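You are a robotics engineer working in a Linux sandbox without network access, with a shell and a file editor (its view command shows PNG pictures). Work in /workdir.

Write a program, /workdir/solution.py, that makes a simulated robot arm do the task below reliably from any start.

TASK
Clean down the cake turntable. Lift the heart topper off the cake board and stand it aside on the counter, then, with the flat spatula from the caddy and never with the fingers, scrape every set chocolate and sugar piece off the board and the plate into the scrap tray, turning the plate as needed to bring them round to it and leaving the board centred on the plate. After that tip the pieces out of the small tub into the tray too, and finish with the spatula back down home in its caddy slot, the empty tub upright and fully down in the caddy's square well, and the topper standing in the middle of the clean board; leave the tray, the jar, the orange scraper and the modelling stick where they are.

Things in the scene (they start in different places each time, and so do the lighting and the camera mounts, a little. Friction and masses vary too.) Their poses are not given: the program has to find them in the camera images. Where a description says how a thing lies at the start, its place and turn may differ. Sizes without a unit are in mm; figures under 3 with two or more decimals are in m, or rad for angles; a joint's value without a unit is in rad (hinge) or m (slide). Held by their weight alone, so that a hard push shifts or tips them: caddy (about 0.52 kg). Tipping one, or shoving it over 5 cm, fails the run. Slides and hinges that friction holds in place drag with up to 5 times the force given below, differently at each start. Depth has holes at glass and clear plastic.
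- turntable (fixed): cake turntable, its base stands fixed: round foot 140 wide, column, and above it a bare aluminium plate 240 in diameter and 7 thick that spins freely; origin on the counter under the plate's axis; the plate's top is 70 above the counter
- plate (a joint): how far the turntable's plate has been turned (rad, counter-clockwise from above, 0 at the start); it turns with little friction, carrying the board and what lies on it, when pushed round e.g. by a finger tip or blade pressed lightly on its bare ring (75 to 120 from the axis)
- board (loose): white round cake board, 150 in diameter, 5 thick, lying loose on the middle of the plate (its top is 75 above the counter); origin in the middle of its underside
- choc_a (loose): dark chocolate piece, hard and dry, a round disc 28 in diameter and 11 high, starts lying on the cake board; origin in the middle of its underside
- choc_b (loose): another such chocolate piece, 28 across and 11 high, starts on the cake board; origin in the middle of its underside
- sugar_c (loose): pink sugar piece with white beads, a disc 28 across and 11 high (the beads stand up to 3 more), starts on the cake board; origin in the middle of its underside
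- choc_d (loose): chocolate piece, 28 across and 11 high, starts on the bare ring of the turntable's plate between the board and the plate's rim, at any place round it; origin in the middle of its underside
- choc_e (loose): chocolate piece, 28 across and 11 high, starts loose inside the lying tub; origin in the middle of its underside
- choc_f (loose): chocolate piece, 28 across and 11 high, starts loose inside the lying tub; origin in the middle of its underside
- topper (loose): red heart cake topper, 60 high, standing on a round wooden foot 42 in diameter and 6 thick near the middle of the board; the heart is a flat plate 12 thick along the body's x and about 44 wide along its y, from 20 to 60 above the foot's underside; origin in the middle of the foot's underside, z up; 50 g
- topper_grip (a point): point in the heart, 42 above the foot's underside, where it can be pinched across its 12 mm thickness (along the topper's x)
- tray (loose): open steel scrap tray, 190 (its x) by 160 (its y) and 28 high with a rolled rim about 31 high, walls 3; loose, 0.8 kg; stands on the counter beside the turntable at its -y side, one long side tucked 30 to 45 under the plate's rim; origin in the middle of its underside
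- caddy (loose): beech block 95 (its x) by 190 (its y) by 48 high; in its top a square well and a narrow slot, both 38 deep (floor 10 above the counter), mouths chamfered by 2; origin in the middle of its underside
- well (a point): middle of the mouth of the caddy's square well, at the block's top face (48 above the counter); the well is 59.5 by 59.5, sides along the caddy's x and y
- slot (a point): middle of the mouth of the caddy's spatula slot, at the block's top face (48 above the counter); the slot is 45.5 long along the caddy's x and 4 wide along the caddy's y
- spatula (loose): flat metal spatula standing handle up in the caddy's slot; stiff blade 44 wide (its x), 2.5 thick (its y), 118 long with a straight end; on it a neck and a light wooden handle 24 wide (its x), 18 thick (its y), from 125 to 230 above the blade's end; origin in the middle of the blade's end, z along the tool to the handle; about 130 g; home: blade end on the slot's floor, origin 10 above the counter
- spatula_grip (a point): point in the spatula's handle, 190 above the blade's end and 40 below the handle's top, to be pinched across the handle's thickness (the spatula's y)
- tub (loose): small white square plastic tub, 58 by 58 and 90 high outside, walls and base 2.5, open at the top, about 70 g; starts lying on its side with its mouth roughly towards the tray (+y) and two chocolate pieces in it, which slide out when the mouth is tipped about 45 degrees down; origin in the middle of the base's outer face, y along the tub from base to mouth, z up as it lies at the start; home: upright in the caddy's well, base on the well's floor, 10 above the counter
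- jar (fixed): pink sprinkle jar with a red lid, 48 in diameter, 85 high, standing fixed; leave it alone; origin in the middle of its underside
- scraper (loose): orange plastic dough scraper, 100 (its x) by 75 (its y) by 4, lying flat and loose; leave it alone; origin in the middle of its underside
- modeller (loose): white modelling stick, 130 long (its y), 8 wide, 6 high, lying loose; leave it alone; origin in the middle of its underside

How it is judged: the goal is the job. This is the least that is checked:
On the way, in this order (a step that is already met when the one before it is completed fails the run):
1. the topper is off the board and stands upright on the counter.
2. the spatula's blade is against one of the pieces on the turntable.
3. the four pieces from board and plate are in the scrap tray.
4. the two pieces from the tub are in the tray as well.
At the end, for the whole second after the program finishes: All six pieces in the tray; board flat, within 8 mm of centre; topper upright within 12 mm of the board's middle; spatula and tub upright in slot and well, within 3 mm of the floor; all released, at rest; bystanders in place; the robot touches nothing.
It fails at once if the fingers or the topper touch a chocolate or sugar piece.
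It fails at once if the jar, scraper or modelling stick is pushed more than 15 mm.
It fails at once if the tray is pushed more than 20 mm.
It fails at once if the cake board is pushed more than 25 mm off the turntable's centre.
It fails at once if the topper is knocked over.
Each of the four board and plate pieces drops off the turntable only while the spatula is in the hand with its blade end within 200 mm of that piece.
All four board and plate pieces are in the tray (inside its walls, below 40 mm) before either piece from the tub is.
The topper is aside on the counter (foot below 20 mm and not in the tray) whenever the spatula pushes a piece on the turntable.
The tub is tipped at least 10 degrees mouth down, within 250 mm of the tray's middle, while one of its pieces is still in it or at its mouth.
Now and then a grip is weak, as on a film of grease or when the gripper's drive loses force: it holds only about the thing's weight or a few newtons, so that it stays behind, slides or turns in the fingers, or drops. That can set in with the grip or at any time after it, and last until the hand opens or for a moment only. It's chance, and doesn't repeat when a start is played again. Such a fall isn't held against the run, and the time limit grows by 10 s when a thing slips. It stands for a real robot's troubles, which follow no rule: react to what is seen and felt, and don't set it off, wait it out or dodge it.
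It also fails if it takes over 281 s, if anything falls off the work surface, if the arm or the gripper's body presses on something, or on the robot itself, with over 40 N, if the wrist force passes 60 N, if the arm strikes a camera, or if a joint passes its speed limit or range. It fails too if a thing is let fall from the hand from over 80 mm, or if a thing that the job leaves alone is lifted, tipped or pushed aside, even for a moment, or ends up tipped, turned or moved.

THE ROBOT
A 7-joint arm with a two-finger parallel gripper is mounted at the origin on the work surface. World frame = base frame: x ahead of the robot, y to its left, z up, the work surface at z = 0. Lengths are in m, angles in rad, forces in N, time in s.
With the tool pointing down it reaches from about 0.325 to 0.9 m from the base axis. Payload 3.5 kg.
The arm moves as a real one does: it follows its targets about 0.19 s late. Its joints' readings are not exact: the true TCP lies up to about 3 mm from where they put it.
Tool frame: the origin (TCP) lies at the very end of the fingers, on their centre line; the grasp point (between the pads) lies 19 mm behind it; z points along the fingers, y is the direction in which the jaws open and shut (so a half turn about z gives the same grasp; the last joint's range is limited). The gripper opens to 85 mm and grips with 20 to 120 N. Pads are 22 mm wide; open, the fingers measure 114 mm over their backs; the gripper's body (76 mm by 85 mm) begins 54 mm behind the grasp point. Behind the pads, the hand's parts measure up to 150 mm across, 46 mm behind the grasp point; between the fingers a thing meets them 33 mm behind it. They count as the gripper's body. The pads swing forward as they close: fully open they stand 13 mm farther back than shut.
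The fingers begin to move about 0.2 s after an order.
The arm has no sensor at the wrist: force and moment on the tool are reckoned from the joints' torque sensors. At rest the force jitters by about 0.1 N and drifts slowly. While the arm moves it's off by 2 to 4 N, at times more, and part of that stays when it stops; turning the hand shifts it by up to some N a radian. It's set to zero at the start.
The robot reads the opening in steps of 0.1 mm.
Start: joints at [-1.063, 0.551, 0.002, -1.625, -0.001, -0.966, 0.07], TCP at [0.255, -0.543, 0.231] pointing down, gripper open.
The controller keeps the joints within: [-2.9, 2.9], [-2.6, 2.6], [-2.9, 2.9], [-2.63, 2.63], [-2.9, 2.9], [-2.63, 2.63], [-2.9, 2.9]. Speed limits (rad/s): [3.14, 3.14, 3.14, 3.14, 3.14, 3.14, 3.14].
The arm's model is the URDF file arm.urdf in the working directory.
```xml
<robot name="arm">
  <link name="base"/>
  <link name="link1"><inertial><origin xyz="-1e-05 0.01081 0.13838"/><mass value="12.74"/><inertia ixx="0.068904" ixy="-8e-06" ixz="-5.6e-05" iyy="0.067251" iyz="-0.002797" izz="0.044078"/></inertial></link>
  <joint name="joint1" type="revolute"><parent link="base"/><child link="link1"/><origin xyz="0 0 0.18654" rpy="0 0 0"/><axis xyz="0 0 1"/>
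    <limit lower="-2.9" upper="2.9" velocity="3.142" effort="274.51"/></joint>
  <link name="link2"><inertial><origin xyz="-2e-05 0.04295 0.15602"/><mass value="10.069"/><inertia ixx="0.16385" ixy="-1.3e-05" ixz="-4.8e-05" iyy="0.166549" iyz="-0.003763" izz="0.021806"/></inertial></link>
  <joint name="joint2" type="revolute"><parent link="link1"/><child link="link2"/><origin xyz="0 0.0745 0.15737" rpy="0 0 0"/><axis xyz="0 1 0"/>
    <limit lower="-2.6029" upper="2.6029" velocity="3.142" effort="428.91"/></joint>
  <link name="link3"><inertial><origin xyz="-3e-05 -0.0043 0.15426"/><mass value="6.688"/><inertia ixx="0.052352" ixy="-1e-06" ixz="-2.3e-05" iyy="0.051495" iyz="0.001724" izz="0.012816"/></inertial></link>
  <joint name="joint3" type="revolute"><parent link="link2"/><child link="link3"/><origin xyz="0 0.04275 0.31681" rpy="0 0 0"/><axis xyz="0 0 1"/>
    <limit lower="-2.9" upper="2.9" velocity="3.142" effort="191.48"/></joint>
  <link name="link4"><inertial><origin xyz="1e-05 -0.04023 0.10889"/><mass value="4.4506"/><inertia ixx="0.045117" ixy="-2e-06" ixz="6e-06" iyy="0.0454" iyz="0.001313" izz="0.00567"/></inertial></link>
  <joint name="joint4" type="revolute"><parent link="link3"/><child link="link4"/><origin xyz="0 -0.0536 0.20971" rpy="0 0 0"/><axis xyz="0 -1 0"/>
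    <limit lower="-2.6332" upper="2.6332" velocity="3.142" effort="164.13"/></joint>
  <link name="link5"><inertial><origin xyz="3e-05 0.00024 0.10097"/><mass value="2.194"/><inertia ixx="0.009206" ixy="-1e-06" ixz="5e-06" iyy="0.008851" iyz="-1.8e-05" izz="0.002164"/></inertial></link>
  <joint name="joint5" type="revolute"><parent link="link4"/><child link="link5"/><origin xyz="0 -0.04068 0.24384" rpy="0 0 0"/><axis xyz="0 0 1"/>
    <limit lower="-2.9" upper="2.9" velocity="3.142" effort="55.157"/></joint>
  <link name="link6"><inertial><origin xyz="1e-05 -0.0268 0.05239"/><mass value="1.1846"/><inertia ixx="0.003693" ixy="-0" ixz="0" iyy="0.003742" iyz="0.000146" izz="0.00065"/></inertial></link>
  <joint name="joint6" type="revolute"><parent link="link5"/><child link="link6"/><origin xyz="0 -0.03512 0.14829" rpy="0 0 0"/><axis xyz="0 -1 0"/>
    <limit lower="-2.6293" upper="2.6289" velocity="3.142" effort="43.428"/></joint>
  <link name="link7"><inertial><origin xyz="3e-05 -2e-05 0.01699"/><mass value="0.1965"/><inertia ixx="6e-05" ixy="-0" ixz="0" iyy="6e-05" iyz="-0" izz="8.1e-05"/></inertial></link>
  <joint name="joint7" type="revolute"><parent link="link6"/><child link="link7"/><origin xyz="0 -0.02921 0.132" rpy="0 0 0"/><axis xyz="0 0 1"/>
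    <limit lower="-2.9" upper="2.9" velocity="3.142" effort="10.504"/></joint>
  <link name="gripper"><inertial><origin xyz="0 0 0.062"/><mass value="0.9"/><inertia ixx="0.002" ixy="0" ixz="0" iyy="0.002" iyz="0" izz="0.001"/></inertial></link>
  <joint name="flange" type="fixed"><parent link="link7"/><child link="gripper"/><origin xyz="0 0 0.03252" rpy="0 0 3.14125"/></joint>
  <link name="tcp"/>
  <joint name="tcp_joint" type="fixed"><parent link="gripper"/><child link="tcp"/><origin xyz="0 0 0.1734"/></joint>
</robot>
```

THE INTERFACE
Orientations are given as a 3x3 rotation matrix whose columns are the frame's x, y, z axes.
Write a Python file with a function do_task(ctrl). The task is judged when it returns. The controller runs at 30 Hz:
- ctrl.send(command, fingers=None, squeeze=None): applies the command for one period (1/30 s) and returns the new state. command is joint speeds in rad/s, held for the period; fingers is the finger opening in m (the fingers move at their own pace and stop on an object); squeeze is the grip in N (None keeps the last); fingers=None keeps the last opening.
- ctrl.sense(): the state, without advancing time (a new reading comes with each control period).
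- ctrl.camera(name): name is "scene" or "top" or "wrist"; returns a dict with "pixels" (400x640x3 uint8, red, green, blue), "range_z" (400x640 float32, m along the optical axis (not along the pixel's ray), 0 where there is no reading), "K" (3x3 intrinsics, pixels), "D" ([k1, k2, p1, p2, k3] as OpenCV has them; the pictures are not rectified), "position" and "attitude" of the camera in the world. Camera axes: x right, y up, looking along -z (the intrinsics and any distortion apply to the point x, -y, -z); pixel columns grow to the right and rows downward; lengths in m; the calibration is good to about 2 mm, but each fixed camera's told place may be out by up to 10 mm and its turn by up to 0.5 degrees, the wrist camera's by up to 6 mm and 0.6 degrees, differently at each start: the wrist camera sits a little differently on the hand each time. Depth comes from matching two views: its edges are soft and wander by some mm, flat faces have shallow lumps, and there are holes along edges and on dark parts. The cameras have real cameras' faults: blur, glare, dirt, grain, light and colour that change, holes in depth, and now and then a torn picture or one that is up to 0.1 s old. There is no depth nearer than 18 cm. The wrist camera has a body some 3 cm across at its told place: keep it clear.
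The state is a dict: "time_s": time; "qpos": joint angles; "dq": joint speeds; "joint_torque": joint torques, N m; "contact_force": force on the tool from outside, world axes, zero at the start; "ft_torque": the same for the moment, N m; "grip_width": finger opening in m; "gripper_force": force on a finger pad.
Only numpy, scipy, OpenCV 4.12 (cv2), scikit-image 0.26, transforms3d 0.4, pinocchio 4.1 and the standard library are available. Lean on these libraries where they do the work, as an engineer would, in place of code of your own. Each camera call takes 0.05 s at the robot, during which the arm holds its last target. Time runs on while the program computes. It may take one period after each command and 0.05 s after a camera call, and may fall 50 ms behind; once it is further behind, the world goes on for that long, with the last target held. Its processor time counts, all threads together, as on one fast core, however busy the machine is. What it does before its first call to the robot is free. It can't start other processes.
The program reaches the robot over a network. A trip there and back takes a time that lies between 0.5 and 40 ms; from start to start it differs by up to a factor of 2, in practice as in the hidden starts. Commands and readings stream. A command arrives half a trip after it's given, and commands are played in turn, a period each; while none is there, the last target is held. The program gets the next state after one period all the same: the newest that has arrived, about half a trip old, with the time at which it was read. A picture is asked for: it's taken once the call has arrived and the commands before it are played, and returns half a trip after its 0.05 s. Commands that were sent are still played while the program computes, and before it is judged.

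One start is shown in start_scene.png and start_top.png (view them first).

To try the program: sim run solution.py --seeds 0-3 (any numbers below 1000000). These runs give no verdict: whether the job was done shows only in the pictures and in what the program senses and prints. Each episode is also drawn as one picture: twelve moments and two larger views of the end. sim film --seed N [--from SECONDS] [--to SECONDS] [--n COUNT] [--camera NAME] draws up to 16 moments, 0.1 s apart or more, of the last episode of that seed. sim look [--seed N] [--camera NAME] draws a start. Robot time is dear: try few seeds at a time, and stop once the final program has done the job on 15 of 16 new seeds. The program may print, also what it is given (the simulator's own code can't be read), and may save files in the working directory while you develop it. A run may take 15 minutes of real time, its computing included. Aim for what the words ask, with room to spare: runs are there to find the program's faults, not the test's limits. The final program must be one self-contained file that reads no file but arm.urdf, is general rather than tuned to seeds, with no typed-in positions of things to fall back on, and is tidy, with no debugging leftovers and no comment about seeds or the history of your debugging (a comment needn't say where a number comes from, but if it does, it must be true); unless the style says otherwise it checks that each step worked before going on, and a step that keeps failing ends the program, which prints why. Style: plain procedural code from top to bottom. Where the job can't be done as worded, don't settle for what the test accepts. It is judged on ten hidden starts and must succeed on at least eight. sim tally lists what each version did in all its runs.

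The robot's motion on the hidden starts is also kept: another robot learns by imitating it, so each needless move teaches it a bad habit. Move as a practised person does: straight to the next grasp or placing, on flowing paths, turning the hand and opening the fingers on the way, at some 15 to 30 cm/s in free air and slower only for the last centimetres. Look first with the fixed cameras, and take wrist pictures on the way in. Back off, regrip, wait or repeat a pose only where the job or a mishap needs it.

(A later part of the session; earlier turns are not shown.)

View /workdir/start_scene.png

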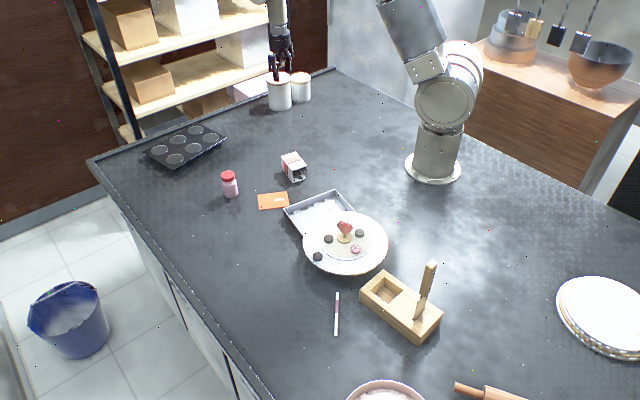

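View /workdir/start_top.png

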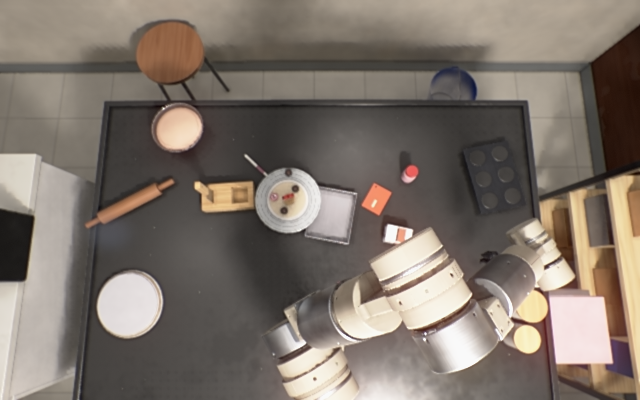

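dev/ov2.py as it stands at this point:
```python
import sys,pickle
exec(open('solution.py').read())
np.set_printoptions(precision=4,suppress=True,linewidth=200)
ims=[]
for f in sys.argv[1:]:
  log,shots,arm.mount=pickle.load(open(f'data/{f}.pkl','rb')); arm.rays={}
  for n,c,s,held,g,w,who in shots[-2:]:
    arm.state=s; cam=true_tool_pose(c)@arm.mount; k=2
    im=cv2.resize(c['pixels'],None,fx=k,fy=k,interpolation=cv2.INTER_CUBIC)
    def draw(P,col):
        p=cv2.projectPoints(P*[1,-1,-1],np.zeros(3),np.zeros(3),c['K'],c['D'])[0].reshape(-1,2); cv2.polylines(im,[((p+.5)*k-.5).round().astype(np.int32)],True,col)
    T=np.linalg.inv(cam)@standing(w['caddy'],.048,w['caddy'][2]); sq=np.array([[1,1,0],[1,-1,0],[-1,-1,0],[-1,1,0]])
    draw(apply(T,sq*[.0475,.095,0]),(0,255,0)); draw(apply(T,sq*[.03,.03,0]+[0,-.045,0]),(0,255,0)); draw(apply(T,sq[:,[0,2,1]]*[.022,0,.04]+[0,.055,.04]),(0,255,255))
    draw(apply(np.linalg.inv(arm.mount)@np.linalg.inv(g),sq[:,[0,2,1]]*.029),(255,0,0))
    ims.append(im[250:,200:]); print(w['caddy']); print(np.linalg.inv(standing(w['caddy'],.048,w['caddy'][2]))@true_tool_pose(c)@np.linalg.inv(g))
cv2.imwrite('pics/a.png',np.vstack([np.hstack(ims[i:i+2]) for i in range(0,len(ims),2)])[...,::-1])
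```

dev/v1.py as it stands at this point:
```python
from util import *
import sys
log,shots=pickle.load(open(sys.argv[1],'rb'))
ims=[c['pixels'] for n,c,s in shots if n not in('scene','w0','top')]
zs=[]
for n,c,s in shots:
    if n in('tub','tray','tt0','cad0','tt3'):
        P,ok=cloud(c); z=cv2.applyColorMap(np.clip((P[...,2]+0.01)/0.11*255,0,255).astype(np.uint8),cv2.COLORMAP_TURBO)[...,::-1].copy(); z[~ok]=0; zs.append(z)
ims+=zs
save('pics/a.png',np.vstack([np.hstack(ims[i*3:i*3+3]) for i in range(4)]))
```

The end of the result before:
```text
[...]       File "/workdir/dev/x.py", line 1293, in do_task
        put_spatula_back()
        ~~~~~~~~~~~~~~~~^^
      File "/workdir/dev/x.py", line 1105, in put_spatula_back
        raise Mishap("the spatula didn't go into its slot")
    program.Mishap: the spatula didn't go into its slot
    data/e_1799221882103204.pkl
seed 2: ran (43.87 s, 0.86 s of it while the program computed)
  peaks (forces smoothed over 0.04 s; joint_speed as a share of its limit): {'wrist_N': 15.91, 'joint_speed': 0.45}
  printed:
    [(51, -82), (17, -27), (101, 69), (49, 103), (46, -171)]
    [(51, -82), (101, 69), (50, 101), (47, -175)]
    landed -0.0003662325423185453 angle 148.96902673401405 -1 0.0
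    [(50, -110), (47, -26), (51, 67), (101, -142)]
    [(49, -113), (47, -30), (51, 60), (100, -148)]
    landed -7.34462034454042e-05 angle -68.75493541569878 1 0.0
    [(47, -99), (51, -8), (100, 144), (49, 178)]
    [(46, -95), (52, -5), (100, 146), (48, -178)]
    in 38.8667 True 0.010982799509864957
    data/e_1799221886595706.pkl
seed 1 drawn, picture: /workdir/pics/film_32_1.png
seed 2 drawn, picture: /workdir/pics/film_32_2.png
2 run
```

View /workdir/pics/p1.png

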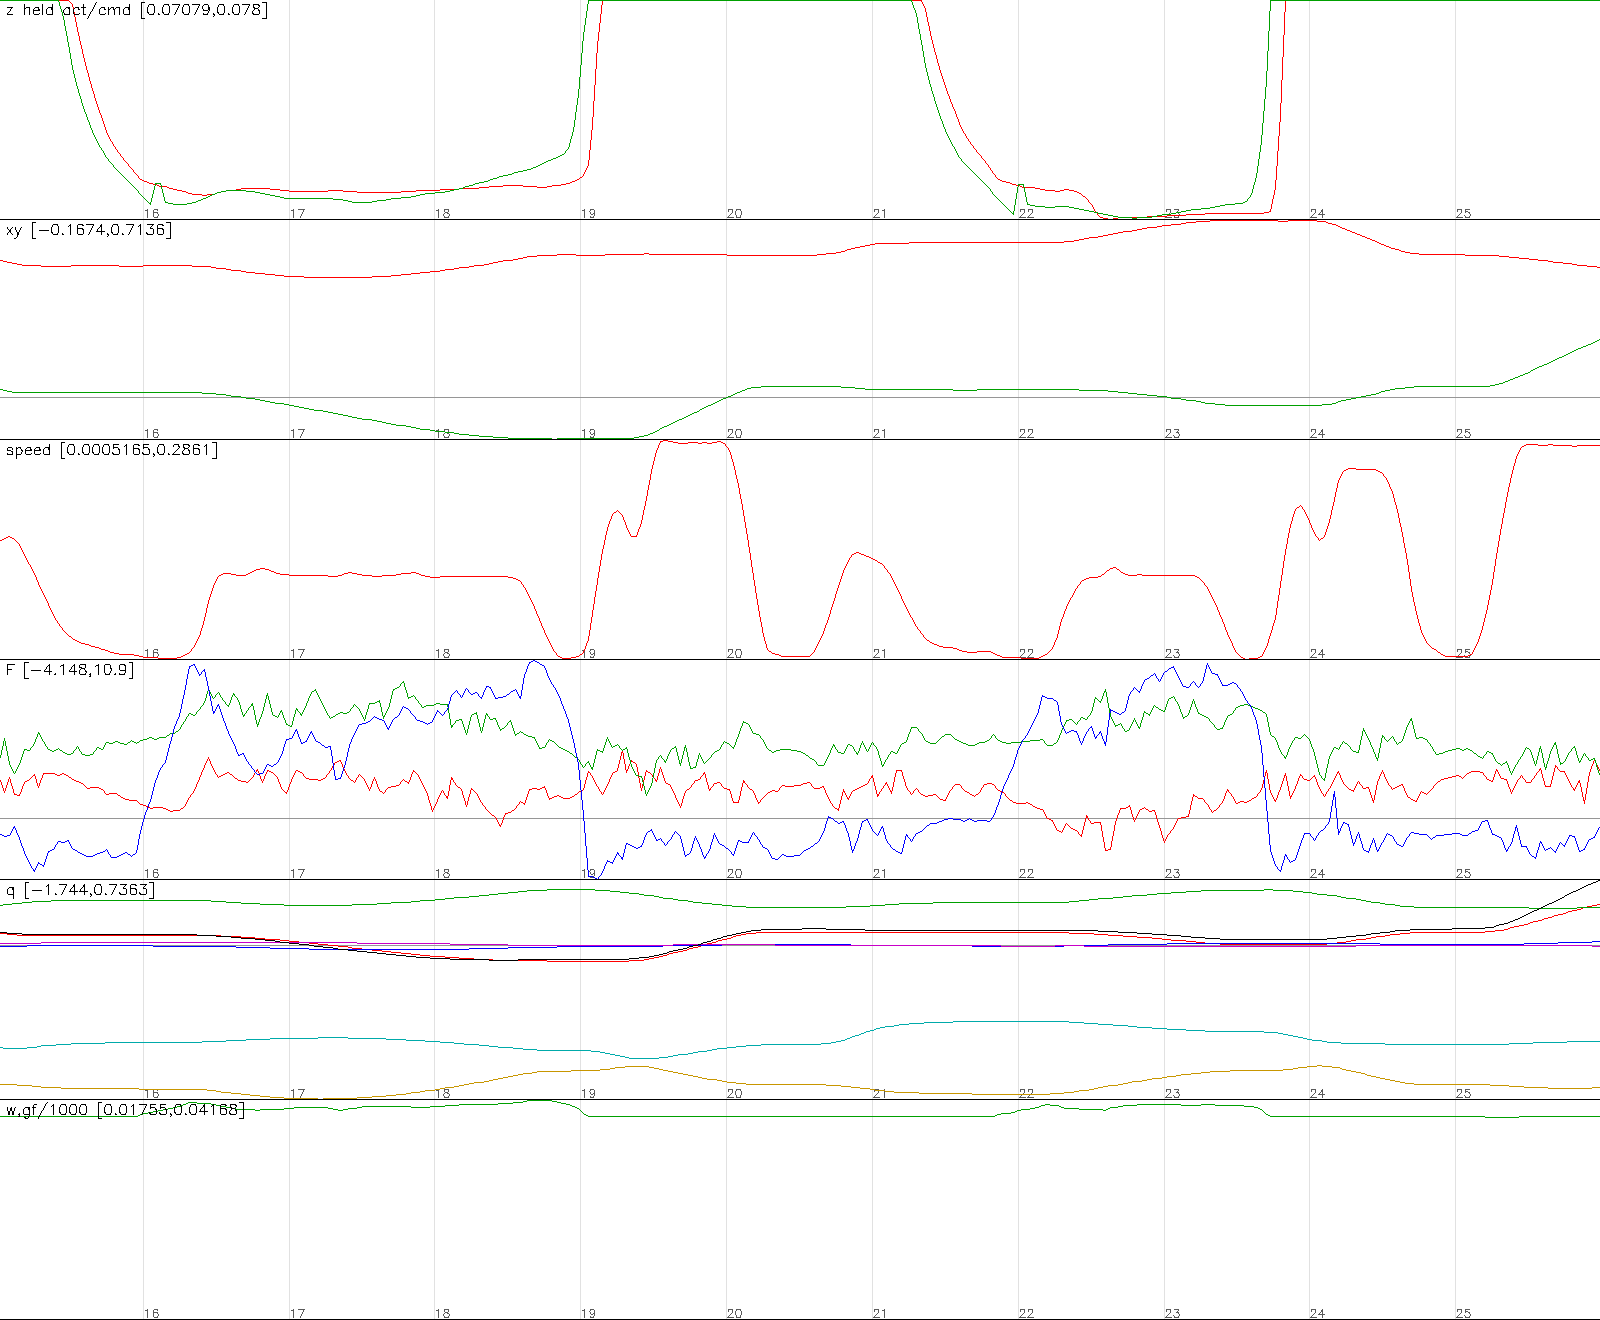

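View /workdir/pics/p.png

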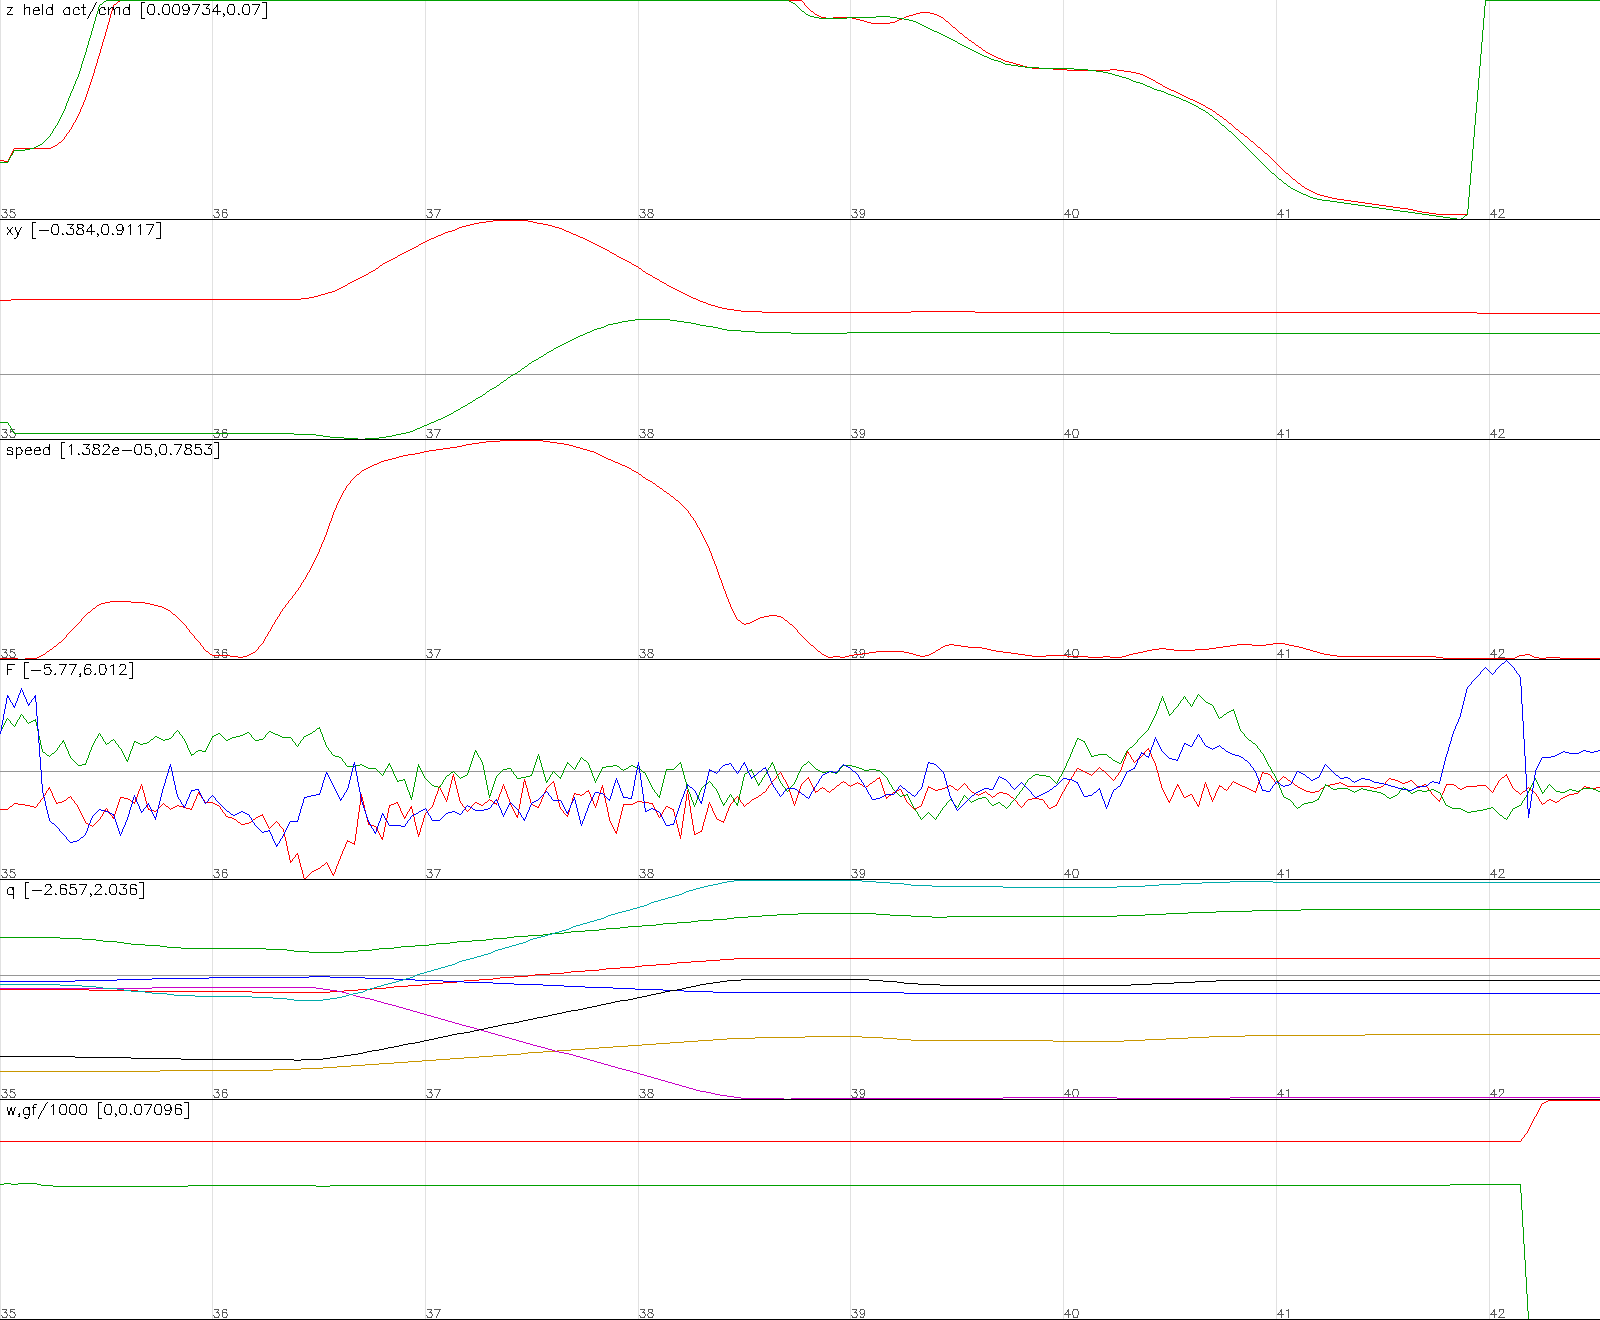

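```bash
cd /workdir; cat > dev/ih.py <<'E'
import sys,pickle
exec(open('solution.py').read())
ims=[]
for f,sel in(('x1',slice(0,3)),('r0',slice(0,7,3)),('r2',slice(0,6,2))):
  log,shots,arm.mount=pickle.load(open(f'data/{f}.pkl','rb')); arm.rays={}
  for n,c,s,held,g,w,who in [x for x in shots if x[3]=='spatula'][sel]:
    P=apply(arm.mount,camera_points('wrist',c))[c['range_z']>0]; P=P[(abs(P[:,1])<.015)&(abs(P[:,0])<.1)&(P[:,2]<.24)]
    im=np.full((660,600,3),255,np.uint8); px=lambda p:np.c_[300+p[:,0]*3000,p[:,2]*3000-60].astype(np.int32)
    for (u,v),y in zip(px(P),P[:,1]): cv2.circle(im,(int(u),int(v)),1,(255,0,0) if abs(y)<.003 else (0,0,255),-1)
    O=np.array([[-12,230],[-12,125],[-22,118],[-22,0],[22,0],[22,118],[12,125],[12,230]])/1e3
    cv2.polylines(im,[px(apply(np.linalg.inv(g),np.c_[O[:,0],0*O[:,0],O[:,1]]))],True,(0,150,0))
    im[:200,:200]=c['pixels'][140:340,190:390]; ims.append(im)
cv2.imwrite('pics/a.png',np.vstack([np.hstack(ims[i:i+3]) for i in range(0,len(ims),3)])[...,::-1])
E
python3 dev/ih.py
```

View /workdir/pics/a.png

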